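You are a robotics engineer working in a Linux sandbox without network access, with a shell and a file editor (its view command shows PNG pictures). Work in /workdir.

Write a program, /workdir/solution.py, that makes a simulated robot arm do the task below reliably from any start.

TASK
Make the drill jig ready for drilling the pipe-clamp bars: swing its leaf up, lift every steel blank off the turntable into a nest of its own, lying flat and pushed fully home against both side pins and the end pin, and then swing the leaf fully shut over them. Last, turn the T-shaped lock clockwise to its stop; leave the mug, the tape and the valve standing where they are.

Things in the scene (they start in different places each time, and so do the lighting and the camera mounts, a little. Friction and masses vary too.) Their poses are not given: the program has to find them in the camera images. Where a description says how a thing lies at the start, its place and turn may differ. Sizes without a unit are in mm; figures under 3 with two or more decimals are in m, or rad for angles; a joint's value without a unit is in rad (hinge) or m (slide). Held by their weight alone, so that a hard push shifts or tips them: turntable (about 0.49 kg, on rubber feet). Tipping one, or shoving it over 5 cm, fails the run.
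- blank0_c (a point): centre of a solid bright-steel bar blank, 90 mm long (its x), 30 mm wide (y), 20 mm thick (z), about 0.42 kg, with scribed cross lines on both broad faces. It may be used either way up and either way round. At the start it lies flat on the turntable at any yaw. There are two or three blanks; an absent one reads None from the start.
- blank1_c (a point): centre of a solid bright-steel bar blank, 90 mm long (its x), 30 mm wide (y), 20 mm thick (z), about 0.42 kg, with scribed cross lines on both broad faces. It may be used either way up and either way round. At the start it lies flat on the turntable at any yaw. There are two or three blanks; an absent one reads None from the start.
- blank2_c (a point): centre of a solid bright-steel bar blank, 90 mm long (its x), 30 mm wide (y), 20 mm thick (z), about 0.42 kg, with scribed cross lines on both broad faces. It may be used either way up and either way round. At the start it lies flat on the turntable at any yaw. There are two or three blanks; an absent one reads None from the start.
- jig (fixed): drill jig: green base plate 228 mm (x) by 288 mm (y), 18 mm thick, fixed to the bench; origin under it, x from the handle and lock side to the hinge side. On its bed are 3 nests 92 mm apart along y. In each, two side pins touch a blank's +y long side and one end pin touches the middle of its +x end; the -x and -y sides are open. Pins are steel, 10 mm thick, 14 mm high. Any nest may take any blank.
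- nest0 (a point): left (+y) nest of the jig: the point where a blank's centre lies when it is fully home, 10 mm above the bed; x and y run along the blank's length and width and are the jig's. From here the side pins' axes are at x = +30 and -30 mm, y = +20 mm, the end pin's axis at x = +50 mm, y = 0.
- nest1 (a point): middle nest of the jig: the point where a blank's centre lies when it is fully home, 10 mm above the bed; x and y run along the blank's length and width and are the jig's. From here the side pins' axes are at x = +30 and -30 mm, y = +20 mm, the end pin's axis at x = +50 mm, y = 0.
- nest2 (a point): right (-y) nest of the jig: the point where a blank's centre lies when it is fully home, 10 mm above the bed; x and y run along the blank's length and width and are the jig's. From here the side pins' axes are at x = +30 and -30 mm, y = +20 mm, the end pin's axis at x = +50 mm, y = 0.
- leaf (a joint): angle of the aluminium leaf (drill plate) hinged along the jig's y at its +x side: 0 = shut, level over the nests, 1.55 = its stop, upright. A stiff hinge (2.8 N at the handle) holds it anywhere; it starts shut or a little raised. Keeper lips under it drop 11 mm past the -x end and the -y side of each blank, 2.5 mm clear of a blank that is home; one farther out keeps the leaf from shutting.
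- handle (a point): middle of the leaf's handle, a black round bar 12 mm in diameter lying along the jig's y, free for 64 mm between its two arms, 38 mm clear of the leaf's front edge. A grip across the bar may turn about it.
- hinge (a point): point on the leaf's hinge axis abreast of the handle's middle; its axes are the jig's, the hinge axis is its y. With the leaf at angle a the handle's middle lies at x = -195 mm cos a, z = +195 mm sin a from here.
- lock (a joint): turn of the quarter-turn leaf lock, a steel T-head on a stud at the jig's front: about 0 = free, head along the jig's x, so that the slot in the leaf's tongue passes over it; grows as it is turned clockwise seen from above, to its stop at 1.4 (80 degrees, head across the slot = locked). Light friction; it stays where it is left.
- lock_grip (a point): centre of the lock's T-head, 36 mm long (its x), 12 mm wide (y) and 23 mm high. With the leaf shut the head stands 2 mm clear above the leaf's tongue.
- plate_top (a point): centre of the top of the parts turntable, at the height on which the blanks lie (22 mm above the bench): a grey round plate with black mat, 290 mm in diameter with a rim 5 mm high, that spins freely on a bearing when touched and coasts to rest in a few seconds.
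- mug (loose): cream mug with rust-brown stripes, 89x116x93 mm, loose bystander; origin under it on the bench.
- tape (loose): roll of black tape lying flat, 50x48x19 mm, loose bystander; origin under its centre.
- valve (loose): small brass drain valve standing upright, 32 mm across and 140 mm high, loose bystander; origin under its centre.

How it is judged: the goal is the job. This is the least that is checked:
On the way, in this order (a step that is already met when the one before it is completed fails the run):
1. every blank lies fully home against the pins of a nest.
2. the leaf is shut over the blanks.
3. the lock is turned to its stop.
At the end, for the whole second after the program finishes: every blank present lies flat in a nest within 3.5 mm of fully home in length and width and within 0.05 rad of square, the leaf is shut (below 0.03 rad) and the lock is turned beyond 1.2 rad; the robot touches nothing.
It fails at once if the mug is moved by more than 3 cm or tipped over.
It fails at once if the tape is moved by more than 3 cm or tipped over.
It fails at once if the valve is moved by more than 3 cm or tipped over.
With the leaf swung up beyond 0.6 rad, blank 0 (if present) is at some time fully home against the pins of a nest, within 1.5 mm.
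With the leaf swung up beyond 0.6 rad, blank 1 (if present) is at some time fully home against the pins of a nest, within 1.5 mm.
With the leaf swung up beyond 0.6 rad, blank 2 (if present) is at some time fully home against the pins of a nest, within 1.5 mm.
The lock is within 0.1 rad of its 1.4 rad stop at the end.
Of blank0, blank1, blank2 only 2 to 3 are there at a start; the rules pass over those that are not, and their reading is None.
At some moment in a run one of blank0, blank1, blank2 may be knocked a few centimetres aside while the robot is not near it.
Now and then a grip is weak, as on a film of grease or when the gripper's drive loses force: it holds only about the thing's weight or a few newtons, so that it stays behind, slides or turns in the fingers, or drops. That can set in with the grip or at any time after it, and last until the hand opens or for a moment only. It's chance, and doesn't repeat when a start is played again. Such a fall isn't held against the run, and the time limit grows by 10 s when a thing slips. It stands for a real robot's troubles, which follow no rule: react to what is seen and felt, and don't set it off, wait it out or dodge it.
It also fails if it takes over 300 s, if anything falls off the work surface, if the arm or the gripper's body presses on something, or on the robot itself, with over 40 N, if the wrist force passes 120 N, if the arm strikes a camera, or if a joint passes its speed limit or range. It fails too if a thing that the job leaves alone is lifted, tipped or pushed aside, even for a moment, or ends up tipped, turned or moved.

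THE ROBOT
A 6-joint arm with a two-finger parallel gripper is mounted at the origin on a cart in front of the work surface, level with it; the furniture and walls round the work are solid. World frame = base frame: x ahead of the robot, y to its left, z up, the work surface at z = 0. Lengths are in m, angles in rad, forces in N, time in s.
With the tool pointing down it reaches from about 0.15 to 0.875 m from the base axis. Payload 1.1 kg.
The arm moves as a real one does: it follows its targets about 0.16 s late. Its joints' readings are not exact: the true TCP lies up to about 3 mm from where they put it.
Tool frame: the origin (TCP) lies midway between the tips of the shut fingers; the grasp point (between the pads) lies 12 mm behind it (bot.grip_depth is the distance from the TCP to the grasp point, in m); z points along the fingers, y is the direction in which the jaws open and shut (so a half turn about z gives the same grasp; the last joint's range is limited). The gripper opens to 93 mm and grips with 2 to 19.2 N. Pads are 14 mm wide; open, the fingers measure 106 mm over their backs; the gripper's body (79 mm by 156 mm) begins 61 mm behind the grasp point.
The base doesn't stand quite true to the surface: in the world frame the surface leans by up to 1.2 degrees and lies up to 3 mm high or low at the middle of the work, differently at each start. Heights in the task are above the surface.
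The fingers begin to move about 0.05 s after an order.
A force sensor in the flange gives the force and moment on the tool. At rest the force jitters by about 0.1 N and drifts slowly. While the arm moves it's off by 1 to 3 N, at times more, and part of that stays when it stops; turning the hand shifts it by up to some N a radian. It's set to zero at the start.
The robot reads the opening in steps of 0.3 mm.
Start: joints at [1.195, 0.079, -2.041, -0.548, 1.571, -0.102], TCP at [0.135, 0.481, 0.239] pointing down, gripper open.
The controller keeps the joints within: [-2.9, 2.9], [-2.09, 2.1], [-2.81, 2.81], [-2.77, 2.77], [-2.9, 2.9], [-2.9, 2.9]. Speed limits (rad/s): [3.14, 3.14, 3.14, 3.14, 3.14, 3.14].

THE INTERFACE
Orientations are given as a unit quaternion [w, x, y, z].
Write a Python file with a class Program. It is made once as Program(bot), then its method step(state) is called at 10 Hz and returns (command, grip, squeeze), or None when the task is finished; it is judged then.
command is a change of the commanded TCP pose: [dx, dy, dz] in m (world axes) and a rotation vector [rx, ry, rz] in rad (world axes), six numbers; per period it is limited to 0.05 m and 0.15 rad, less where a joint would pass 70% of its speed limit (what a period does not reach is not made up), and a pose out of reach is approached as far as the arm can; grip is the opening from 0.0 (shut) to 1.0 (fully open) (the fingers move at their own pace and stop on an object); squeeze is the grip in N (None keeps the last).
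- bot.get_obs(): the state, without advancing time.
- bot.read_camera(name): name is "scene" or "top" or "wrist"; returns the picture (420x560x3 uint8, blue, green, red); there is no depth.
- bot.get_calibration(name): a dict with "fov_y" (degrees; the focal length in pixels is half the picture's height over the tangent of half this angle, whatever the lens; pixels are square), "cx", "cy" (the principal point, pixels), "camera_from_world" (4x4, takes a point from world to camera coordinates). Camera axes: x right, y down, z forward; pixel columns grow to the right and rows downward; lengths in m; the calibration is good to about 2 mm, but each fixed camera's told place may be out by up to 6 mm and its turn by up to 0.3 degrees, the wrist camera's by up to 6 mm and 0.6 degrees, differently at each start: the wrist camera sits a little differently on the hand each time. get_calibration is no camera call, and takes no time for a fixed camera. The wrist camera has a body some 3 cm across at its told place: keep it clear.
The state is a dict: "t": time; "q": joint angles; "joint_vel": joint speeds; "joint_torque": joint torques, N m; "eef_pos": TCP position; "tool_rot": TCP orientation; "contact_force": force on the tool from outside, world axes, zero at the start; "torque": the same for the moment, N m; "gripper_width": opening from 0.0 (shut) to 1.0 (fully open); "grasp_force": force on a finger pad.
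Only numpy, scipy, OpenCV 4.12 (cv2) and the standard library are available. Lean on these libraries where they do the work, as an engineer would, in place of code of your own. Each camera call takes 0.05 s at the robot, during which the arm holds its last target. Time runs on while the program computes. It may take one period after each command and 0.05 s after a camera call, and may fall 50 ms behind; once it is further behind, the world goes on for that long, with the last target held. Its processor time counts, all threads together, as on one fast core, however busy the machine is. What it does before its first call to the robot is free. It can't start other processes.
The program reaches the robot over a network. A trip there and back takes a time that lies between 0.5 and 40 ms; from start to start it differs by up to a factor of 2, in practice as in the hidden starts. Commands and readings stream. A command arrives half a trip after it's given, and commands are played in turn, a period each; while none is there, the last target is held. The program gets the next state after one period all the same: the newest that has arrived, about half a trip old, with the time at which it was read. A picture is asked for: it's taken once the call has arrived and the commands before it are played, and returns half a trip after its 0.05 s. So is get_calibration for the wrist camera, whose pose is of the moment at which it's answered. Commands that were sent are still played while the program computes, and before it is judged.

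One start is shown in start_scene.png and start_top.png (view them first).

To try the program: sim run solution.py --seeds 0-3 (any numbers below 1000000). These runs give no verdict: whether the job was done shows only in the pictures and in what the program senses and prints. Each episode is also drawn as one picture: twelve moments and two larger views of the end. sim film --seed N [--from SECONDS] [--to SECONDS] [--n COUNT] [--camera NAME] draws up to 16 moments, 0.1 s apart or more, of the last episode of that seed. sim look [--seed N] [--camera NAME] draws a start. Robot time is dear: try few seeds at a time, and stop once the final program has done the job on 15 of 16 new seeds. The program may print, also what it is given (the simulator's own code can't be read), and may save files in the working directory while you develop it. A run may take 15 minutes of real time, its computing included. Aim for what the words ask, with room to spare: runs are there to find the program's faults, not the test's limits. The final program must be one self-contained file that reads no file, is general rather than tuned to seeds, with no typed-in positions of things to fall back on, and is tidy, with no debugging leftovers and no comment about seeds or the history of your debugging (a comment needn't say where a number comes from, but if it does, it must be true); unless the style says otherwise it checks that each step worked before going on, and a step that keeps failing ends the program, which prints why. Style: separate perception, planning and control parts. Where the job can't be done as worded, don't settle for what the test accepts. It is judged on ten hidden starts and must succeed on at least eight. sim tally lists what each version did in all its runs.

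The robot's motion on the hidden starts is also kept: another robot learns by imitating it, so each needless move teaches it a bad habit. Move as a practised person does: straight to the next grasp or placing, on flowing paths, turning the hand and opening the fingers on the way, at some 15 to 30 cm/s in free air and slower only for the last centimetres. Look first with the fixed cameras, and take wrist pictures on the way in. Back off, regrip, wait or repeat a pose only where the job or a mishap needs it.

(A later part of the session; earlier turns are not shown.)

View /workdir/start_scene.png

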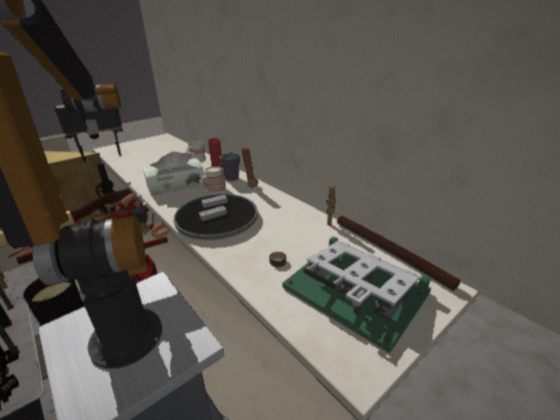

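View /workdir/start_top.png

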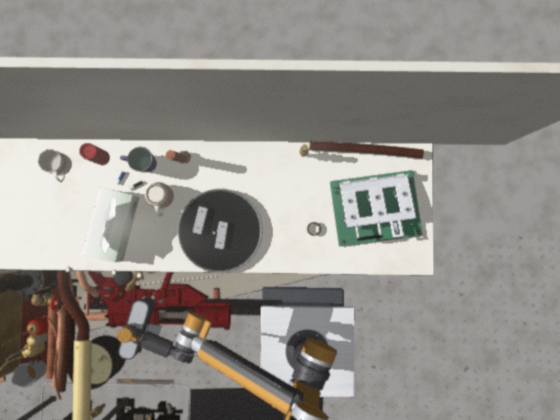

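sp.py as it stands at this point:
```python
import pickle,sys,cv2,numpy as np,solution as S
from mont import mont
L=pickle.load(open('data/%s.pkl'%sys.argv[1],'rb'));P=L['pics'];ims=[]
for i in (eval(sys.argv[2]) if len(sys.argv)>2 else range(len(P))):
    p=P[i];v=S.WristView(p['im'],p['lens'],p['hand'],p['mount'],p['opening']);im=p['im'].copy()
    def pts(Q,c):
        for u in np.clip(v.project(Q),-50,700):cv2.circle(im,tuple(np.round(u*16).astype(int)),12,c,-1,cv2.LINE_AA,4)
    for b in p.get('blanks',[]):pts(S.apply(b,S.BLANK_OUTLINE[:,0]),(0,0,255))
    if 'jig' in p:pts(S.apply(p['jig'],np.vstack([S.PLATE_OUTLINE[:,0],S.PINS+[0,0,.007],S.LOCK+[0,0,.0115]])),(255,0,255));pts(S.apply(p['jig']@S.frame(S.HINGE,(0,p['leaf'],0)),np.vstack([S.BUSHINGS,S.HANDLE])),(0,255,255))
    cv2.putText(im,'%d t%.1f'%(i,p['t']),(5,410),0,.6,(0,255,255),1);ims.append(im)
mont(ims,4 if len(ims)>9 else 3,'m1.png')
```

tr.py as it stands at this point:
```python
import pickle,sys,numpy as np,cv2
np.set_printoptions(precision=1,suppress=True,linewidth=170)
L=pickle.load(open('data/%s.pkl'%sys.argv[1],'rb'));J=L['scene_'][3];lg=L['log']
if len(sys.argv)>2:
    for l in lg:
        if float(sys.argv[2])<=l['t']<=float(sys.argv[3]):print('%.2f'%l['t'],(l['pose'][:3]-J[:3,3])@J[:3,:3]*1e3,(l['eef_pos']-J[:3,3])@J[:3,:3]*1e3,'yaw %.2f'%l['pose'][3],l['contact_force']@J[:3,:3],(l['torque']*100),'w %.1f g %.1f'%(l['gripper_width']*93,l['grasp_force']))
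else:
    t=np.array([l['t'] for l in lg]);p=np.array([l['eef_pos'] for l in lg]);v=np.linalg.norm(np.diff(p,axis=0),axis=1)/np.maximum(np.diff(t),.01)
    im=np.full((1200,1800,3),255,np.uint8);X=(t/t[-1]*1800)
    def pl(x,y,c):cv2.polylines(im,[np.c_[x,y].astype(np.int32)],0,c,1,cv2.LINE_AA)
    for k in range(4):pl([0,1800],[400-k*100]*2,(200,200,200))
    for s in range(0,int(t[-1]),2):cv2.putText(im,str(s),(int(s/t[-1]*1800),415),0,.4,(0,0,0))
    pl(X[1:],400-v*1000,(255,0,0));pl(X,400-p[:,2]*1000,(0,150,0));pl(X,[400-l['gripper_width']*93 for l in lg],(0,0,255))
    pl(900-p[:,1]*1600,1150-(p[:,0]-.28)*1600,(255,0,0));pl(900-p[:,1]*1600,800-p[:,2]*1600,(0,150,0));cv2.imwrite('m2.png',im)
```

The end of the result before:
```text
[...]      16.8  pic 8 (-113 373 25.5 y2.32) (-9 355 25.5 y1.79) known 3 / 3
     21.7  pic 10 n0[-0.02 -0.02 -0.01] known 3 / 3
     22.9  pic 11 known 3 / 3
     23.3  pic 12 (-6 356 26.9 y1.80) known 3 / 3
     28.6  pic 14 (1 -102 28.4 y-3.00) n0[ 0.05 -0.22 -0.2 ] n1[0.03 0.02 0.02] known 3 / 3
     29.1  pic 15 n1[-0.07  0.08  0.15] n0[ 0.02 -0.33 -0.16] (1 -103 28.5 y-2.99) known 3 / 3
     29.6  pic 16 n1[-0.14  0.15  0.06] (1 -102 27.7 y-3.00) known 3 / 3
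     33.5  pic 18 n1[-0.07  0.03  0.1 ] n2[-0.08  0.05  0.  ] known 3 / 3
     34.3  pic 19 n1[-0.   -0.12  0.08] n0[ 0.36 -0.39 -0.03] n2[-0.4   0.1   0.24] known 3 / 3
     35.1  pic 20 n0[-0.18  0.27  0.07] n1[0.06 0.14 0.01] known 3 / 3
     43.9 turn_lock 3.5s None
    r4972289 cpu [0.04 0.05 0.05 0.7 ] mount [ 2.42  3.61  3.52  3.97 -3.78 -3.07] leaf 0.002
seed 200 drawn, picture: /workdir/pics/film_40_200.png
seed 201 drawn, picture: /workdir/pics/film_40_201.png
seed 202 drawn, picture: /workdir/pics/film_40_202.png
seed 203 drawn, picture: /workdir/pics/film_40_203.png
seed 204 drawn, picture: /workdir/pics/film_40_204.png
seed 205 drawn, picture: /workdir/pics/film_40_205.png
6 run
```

```bash
cd /workdir && python3 sp.py r4899658 "[3,4,7,8,9,10,11,13,14]"; python3 tr.py r4884735;  python3 tr.py r4952773 32 34.5
```

View /workdir/m1.png

View /workdir/m2.png

```text
32.02 [-99.   48.5  35.8] [-95.5  47.1  64.1] yaw 1.46 [-2.8 -6.5  1.4] [-110.    56.4  -13.6] w 11.6 g 8.0
32.12 [-99.   48.5  35.8] [-97.3  46.9  52.4] yaw 1.46 [-9.3 -4.1 14.4] [-61.7 139.6 -11.1] w 11.6 g 8.0
32.22 [-99.   48.5  35.8] [-98.4  47.   43. ] yaw 1.46 [-0.8 -6.7  1.3] [-119.6   22.3  -16.1] w 11.6 g 8.0
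32.32 [-99.   48.5  35.8] [-98.8  47.   38.5] yaw 1.46 [ 1.  -7.3  1.2] [-120.    -9.6  -20.2] w 11.6 g 8.0
32.42 [-99.   48.5  35.8] [-98.8  48.7  37.3] yaw 1.46 [ 0.1 -0.7  0.2] [-3.7  6.1 -0.9] w 16.5 g 0.0
32.52 [-99.6  48.5  39.4] [-98.8  48.9  37.1] yaw 1.46 [-0.3 -0.5 -0. ] [-1.1  7.2 -0.2] w 38.2 g 0.0
32.62 [-101.1   48.5   49.7] [-98.8  49.   37.1] yaw 1.46 [ 0.2 -0.4  0.2] [-2.   6.3 -1.1] w 43.3 g 0.0
32.72 [-103.6   48.5   67. ] [-99.8  49.4  37.8] yaw 1.46 [ 0.3 -0.8 -0.7] [-0.3  6.7 -0.5] w 43.8 g 0.0
32.82 [-106.8   47.8   90.1] [-101.    49.9   44.2] yaw 1.44 [ 0.7 -0.2 -1.3] [-1.   6.7 -0.2] w 44.1 g 0.0
32.92 [-106.3   41.2  103.4] [-102.7   50.1   57.3] yaw 1.33 [-0.4  0.3 -1.4] [-2.   7.1 -0.6] w 44.1 g 0.0
33.02 [-103.7   33.4  105.3] [-104.9   49.5   76.4] yaw 1.20 [-0.   0.9 -1.3] [0.8 9.1 0.5] w 44.1 g 0.0
33.12 [-100.9   25.7  105.4] [-106.1   46.2   94. ] yaw 1.06 [-0.3  0.8 -0.2] [1.7 7.5 1.1] w 44.1 g 0.0
33.22 [-98.1  18.  105.5] [-104.7   39.8  103.3] yaw 0.93 [-0.3  0.8 -0.1] [ 0.4  6.6 -0.4] w 44.1 g 0.0
33.32 [-95.2  10.2 105.6] [-102.8   32.5  105.4] yaw 0.79 [ 0.6 -0.1 -0.5] [0.1 5.1 0.6] w 44.1 g 0.0
33.42 [-92.4   2.5 105.8] [-100.2   24.8  106.5] yaw 0.66 [-0.5  0.2 -0.1] [0.8 3.5 1. ] w 44.1 g 0.0
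33.52 [-89.6  -5.3 105.9] [-97.3  17.1 106.9] yaw 0.52 [ 0.5 -0.7 -0.3] [0.6 1.3 1.2] w 44.1 g 0.0
33.62 [-86.7 -13.  106. ] [-94.5   9.4 107. ] yaw 0.39 [-1.   0.1 -0.1] [ 0.8  3.4 -0.2] w 44.1 g 0.0
33.72 [-83.9 -20.8 106.1] [-91.7   1.6 107.1] yaw 0.25 [0.7 0.7 1.1] [ 1.9 -0.2  1.9] w 44.1 g 0.0
33.82 [-81.  -28.5 106.2] [-88.8  -6.1 107.3] yaw 0.12 [-0.4  0.3  1.6] [2.  0.8 1.1] w 44.1 g 0.0
33.92 [-78.2 -36.2 104.2] [-86.  -13.8 107.4] yaw -0.01 [-0.1  1.7  0.6] [ 0.9  1.1 -0.2] w 44.1 g 0.0
34.02 [-76.4 -41.7  95. ] [-83.1 -21.5 107.5] yaw -0.10 [0.5 1.5 0.4] [ 1.7  1.3 -0.4] w 44.1 g 0.0
34.12 [-76.3 -42.4  83.1] [-80.1 -29.3 106.6] yaw -0.11 [-0.3  1.5 -0.4] [ 0.4 -0.9 -0.3] w 44.1 g 0.0
34.28 [-76.2 -42.7  78.4] [-77.3 -38.   97.9] yaw -0.12 [0.4 0.6 0.6] [-0.9 -1.2 -0.2] w 40.1 g 0.0
34.38 [-76.2 -42.7  78.4] [-76.5 -39.8  91. ] yaw -0.12 [0.4 1.2 0.8] [ 1.5 -3.8  0.2] w 36.5 g 0.0
34.48 [-76.2 -42.7  78.4] [-76.4 -40.7  83.2] yaw -0.12 [-0.5  0.9  0. ] [ 0.3 -0.9 -0.3] w 36.0 g 0.0
```

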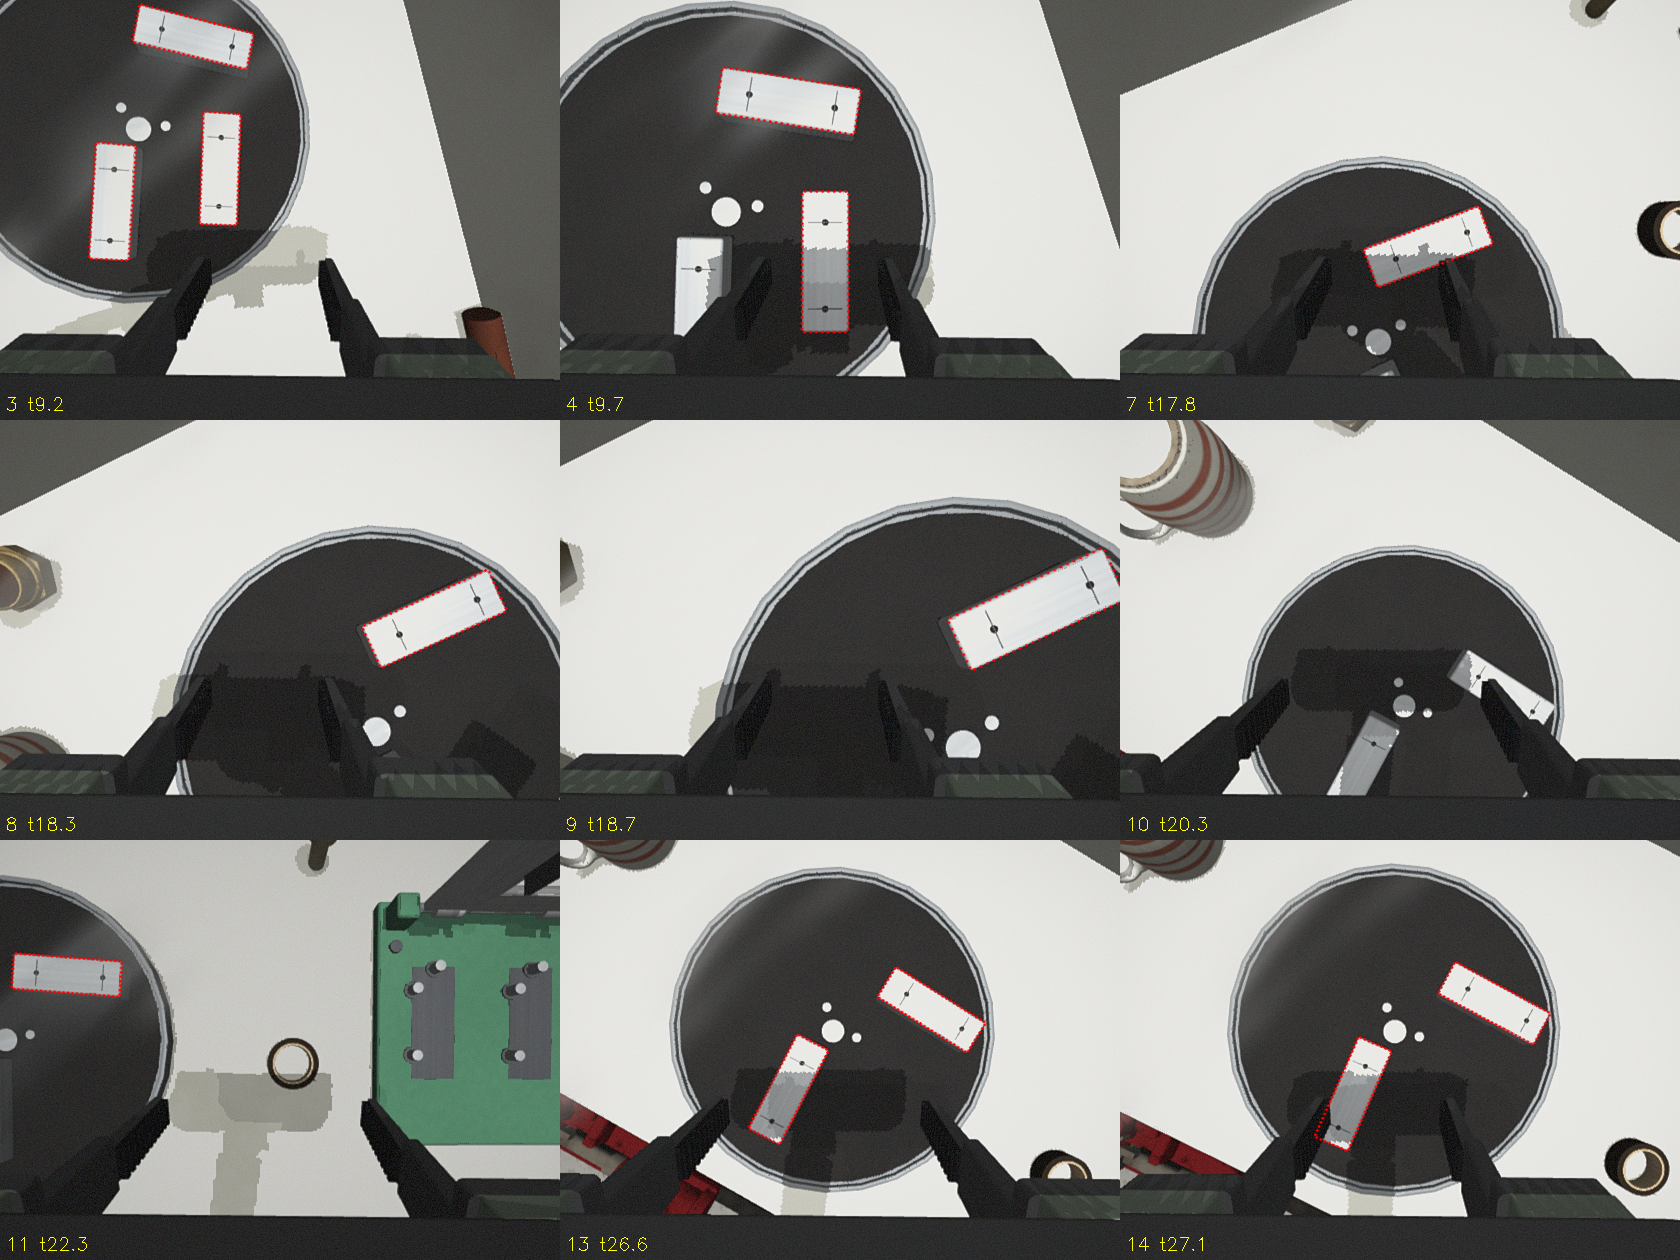

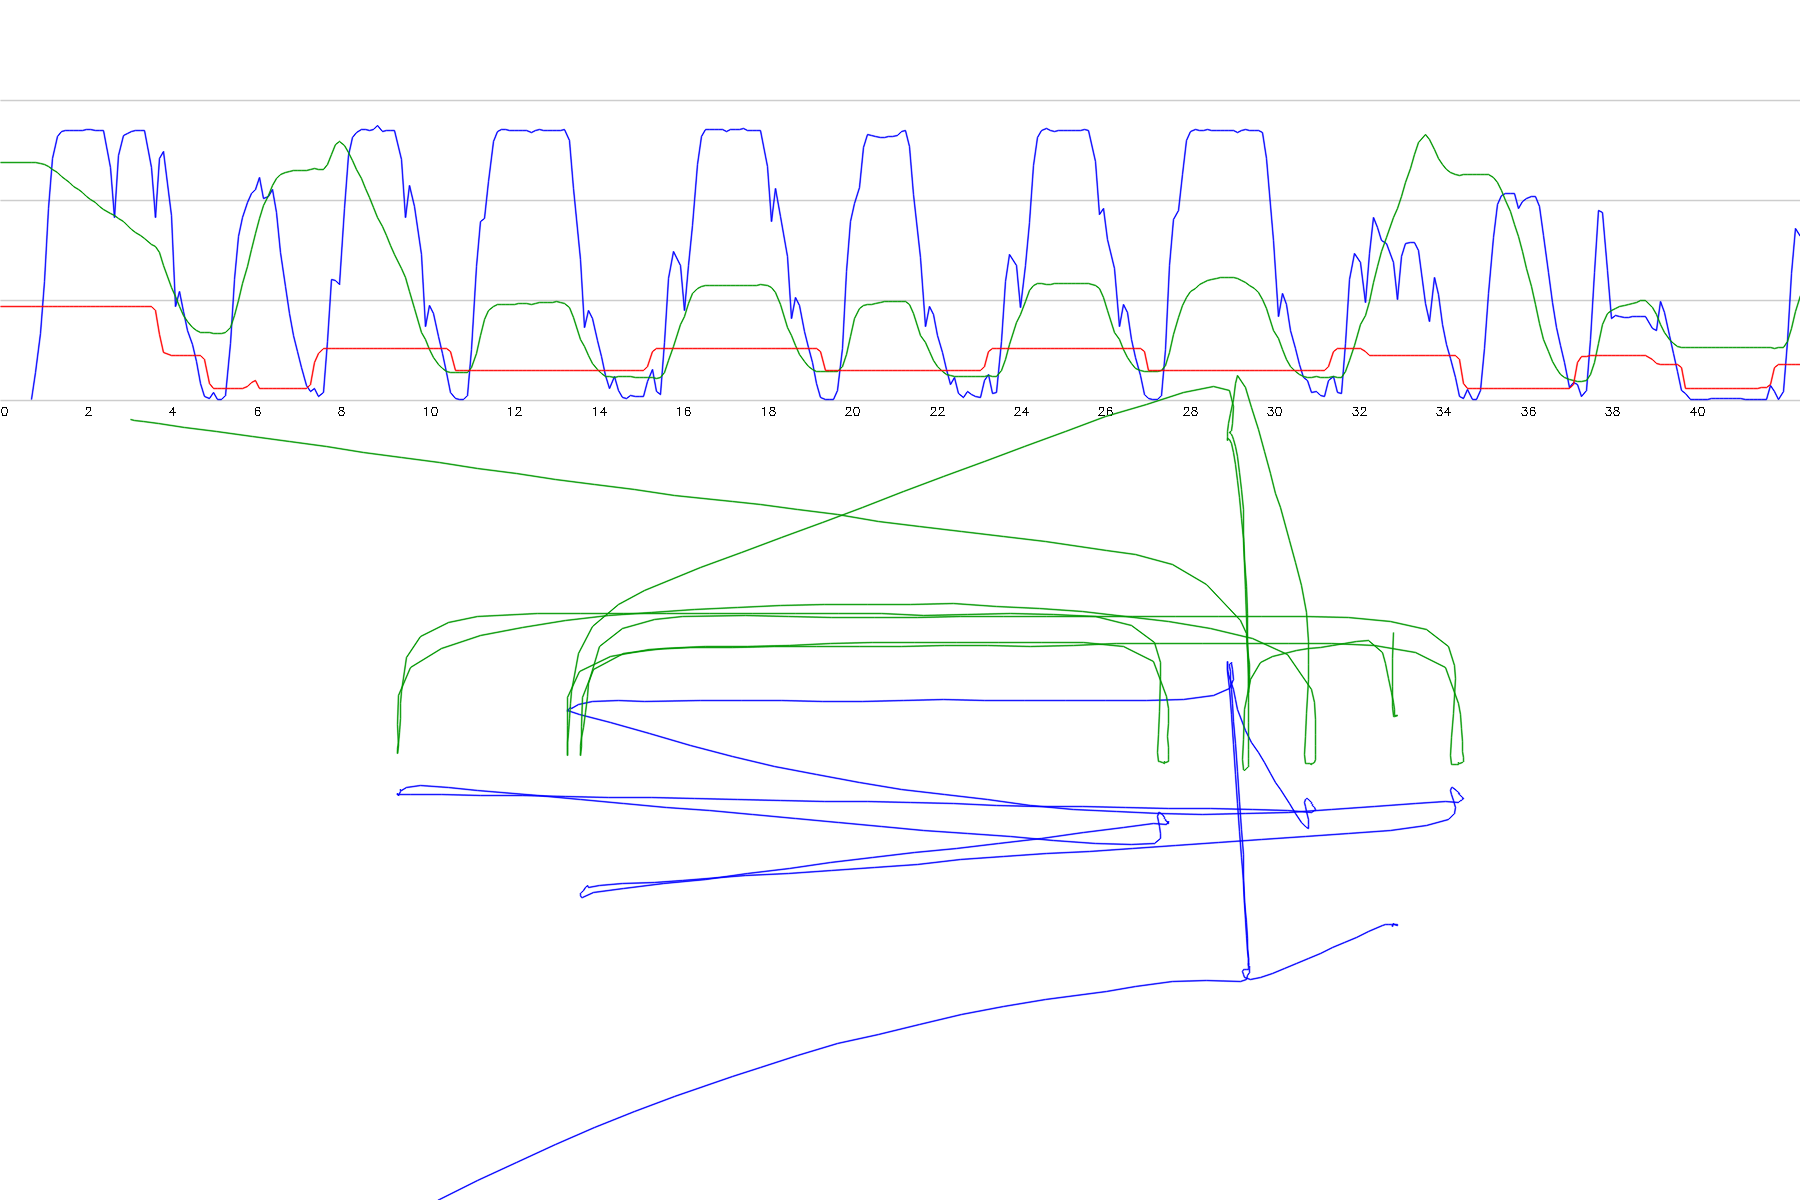

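```bash
cd /workdir && python3 tr.py r4952773 29.9 32.3; python3 tr.py r4972289 37.6 39.2
```

```text
29.92 [ 94.1  49.7 227.1] [ 93.7  50.3 228.7] yaw 1.45 [ 0.9 -0.4  0.2] [-0.2 19.5 -0.6] w 44.1 g 0.0
30.02 [ 94.1  49.7 227.1] [ 94.1  50.3 228.2] yaw 1.45 [ 1.3 -0.2  0. ] [ 0.6 20.4  0.4] w 39.2 g 0.0
30.12 [ 94.1  49.7 227.1] [ 94.3  50.3 228.3] yaw 1.45 [ 1.2 -0.5  0.1] [-0.5 17.2 -0.6] w 14.3 g 0.2
30.22 [ 94.1  49.7 227.1] [ 94.5  50.3 228.7] yaw 1.45 [0.6 0.2 0.7] [ 5.5 23.4  1.2] w 11.6 g 8.0
30.32 [ 90.2  49.7 226.7] [ 94.6  50.3 228.7] yaw 1.45 [ 0.8 -0.   0.6] [ 4.4 21.7  2.1] w 11.6 g 8.0
30.42 [ 81.4  49.6 225.8] [ 94.6  50.3 228.7] yaw 1.45 [0.6 0.2 1.7] [ 2.8 11.2  1.2] w 11.6 g 8.0
30.52 [ 65.3  49.5 223.3] [ 93.5  50.3 228.6] yaw 1.45 [ 5.  -0.7  3.2] [-11.2 -61.5  -2.9] w 11.6 g 8.0
30.62 [ 45.9  49.4 218.6] [ 87.7  50.2 228.5] yaw 1.45 [ 4.7 -2.6  4.7] [-36.7 -71.8 -18.3] w 11.6 g 8.0
30.72 [ 27.   49.3 212.2] [ 76.4  50.1 228. ] yaw 1.45 [ 3.3 -2.5  6. ] [-35.3 -80.8 -15.2] w 11.6 g 8.0
30.82 [  8.7  49.1 204.1] [ 60.5  49.9 226. ] yaw 1.45 [ 2.5 -1.   6.5] [-35.2 -73.4 -14.8] w 11.6 g 8.0
30.92 [ -8.7  49.  194.2] [ 41.7  49.7 220.4] yaw 1.45 [ 2.7 -1.8  6.6] [-40.1 -49.2 -14.1] w 11.6 g 8.0
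31.02 [-25.   48.9 182.6] [ 22.9  49.4 212.9] yaw 1.45 [ 2.6 -1.4  5.2] [-44.9 -32.6 -13. ] w 11.6 g 8.0
31.12 [-40.   48.8 169.3] [  4.6  49.1 203.5] yaw 1.46 [ 2.2 -2.5  2.8] [-53.1 -24.8 -14.9] w 11.6 g 8.0
31.22 [-53.6  48.8 154.6] [-12.6  48.8 192.3] yaw 1.46 [ 1.7 -3.4  3. ] [-59.6 -17.9 -14.1] w 11.6 g 8.0
31.32 [-65.6  48.7 138.6] [-28.7  48.5 179.5] yaw 1.46 [ 1.3 -4.5  3. ] [-71.2 -15.  -14.1] w 11.6 g 8.0
31.42 [-75.9  48.6 121.4] [-43.2  48.4 166.3] yaw 1.46 [ 1.4 -2.9  1.2] [-69.9 -19.4 -16.3] w 11.6 g 8.0
31.52 [-84.4  48.6 103.3] [-55.9  48.2 151.5] yaw 1.46 [ 1.1 -3.5  2. ] [-69.   -3.3 -10.2] w 11.6 g 8.0
31.62 [-90.9  48.6  84.3] [-67.6  47.9 134.7] yaw 1.46 [-1.3 -3.9  3.5] [-70.3  39.6 -11.1] w 11.6 g 8.0
31.72 [-95.2  48.6  67. ] [-77.7  47.6 116.7] yaw 1.46 [-3.1 -5.3  3.8] [-74.4  72.5 -11.6] w 11.6 g 8.0
31.82 [-97.5  48.5  53.7] [-85.9  47.4  97.9] yaw 1.46 [-5.3 -7.   3.5] [-85.8  83.5 -11.9] w 11.6 g 8.0
31.92 [-98.7  48.5  43.6] [-91.9  47.2  79.6] yaw 1.46 [-5.1 -7.8  2.2] [-101.1   73.4  -13.5] w 11.6 g 8.0
32.02 [-99.   48.5  35.8] [-95.5  47.1  64.1] yaw 1.46 [-2.8 -6.5  1.4] [-110.    56.4  -13.6] w 11.6 g 8.0
32.12 [-99.   48.5  35.8] [-97.3  46.9  52.4] yaw 1.46 [-9.3 -4.1 14.4] [-61.7 139.6 -11.1] w 11.6 g 8.0
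32.22 [-99.   48.5  35.8] [-98.4  47.   43. ] yaw 1.46 [-0.8 -6.7  1.3] [-119.6   22.3  -16.1] w 11.6 g 8.0
37.63 [-98.5  50.2  53.6] [-87.4  49.3  96.7] yaw 1.45 [-3.7 -4.2  3.4] [-68.3  59.7 -10.7] w 11.6 g 8.0
37.73 [-99.4  50.2  43.6] [-93.1  48.9  78.5] yaw 1.45 [-3.6 -6.1  2.2] [-80.8  53.5 -11.4] w 11.6 g 8.0
37.83 [-99.7  50.2  35.9] [-96.6  48.7  63. ] yaw 1.45 [-1.5 -6.2  2.1] [-90.8  45.6 -13.3] w 11.6 g 8.0
37.93 [-99.7  50.2  30.2] [-98.5  48.6  50.8] yaw 1.45 [-2.6 -5.7  1.9] [-96.9  44.7 -12.5] w 11.6 g 8.0
38.03 [-99.7  50.2  25.9] [-99.4  48.5  41.5] yaw 1.45 [-0.6 -6.7  1.9] [-108.2   31.   -14. ] w 11.6 g 8.0
38.13 [-99.6  50.2  22.9] [-99.8  48.5  34.6] yaw 1.45 [ 0.5 -6.6  2.1] [-104.9    7.   -16.6] w 11.6 g 8.0
38.23 [-99.6  50.2  22.9] [-100.    48.5   29.3] yaw 1.45 [-0.1 -5.5  1.3] [-92.    8.7 -15.8] w 11.6 g 8.0
38.33 [-99.6  50.2  22.9] [-99.8  48.7  26.1] yaw 1.45 [-7.4 -2.3 13.8] [-28.7  99.1  -7.1] w 11.6 g 8.0
38.43 [-99.6  50.2  22.9] [-99.6  48.9  25. ] yaw 1.45 [-6.  -1.6 14.5] [-24.1  72.7  -6.4] w 11.6 g 8.0
38.53 [-99.6  50.2  22.9] [-100.    49.8   23.8] yaw 1.45 [-0.3 -0.3  0.2] [ 0.2 10.4 -0.4] w 16.5 g 0.0
38.63 [-100.2   50.2   26.5] [-100.4   50.3   22.8] yaw 1.45 [0.5 0.2 1.1] [-1.9  8.4 -0. ] w 38.2 g 0.0
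38.73 [-101.7   50.1   36.8] [-100.5   50.4   22.7] yaw 1.45 [0.2 0.2 1.1] [-1.8  9.   0.4] w 43.3 g 0.0
38.83 [-104.4   50.1   54.1] [-100.3   50.5   24.1] yaw 1.45 [ 0.9 -0.4  0.3] [-1.   7.8  0.1] w 43.8 g 0.0
38.93 [-107.6   49.4   77.5] [-101.1   50.9   30.9] yaw 1.43 [ 1.  -0.3  0.1] [-0.4  8.2  0.8] w 44.1 g 0.0
39.03 [-107.1   42.7   91.6] [-102.9   51.1   44. ] yaw 1.32 [ 0.4 -0.  -1.2] [-0.6  8.2  0.9] w 44.1 g 0.0
39.13 [-104.5   35.    94.7] [-105.2   50.5   63.3] yaw 1.18 [0.4 0.5 0.5] [2.2 8.1 1. ] w 44.1 g 0.0
```

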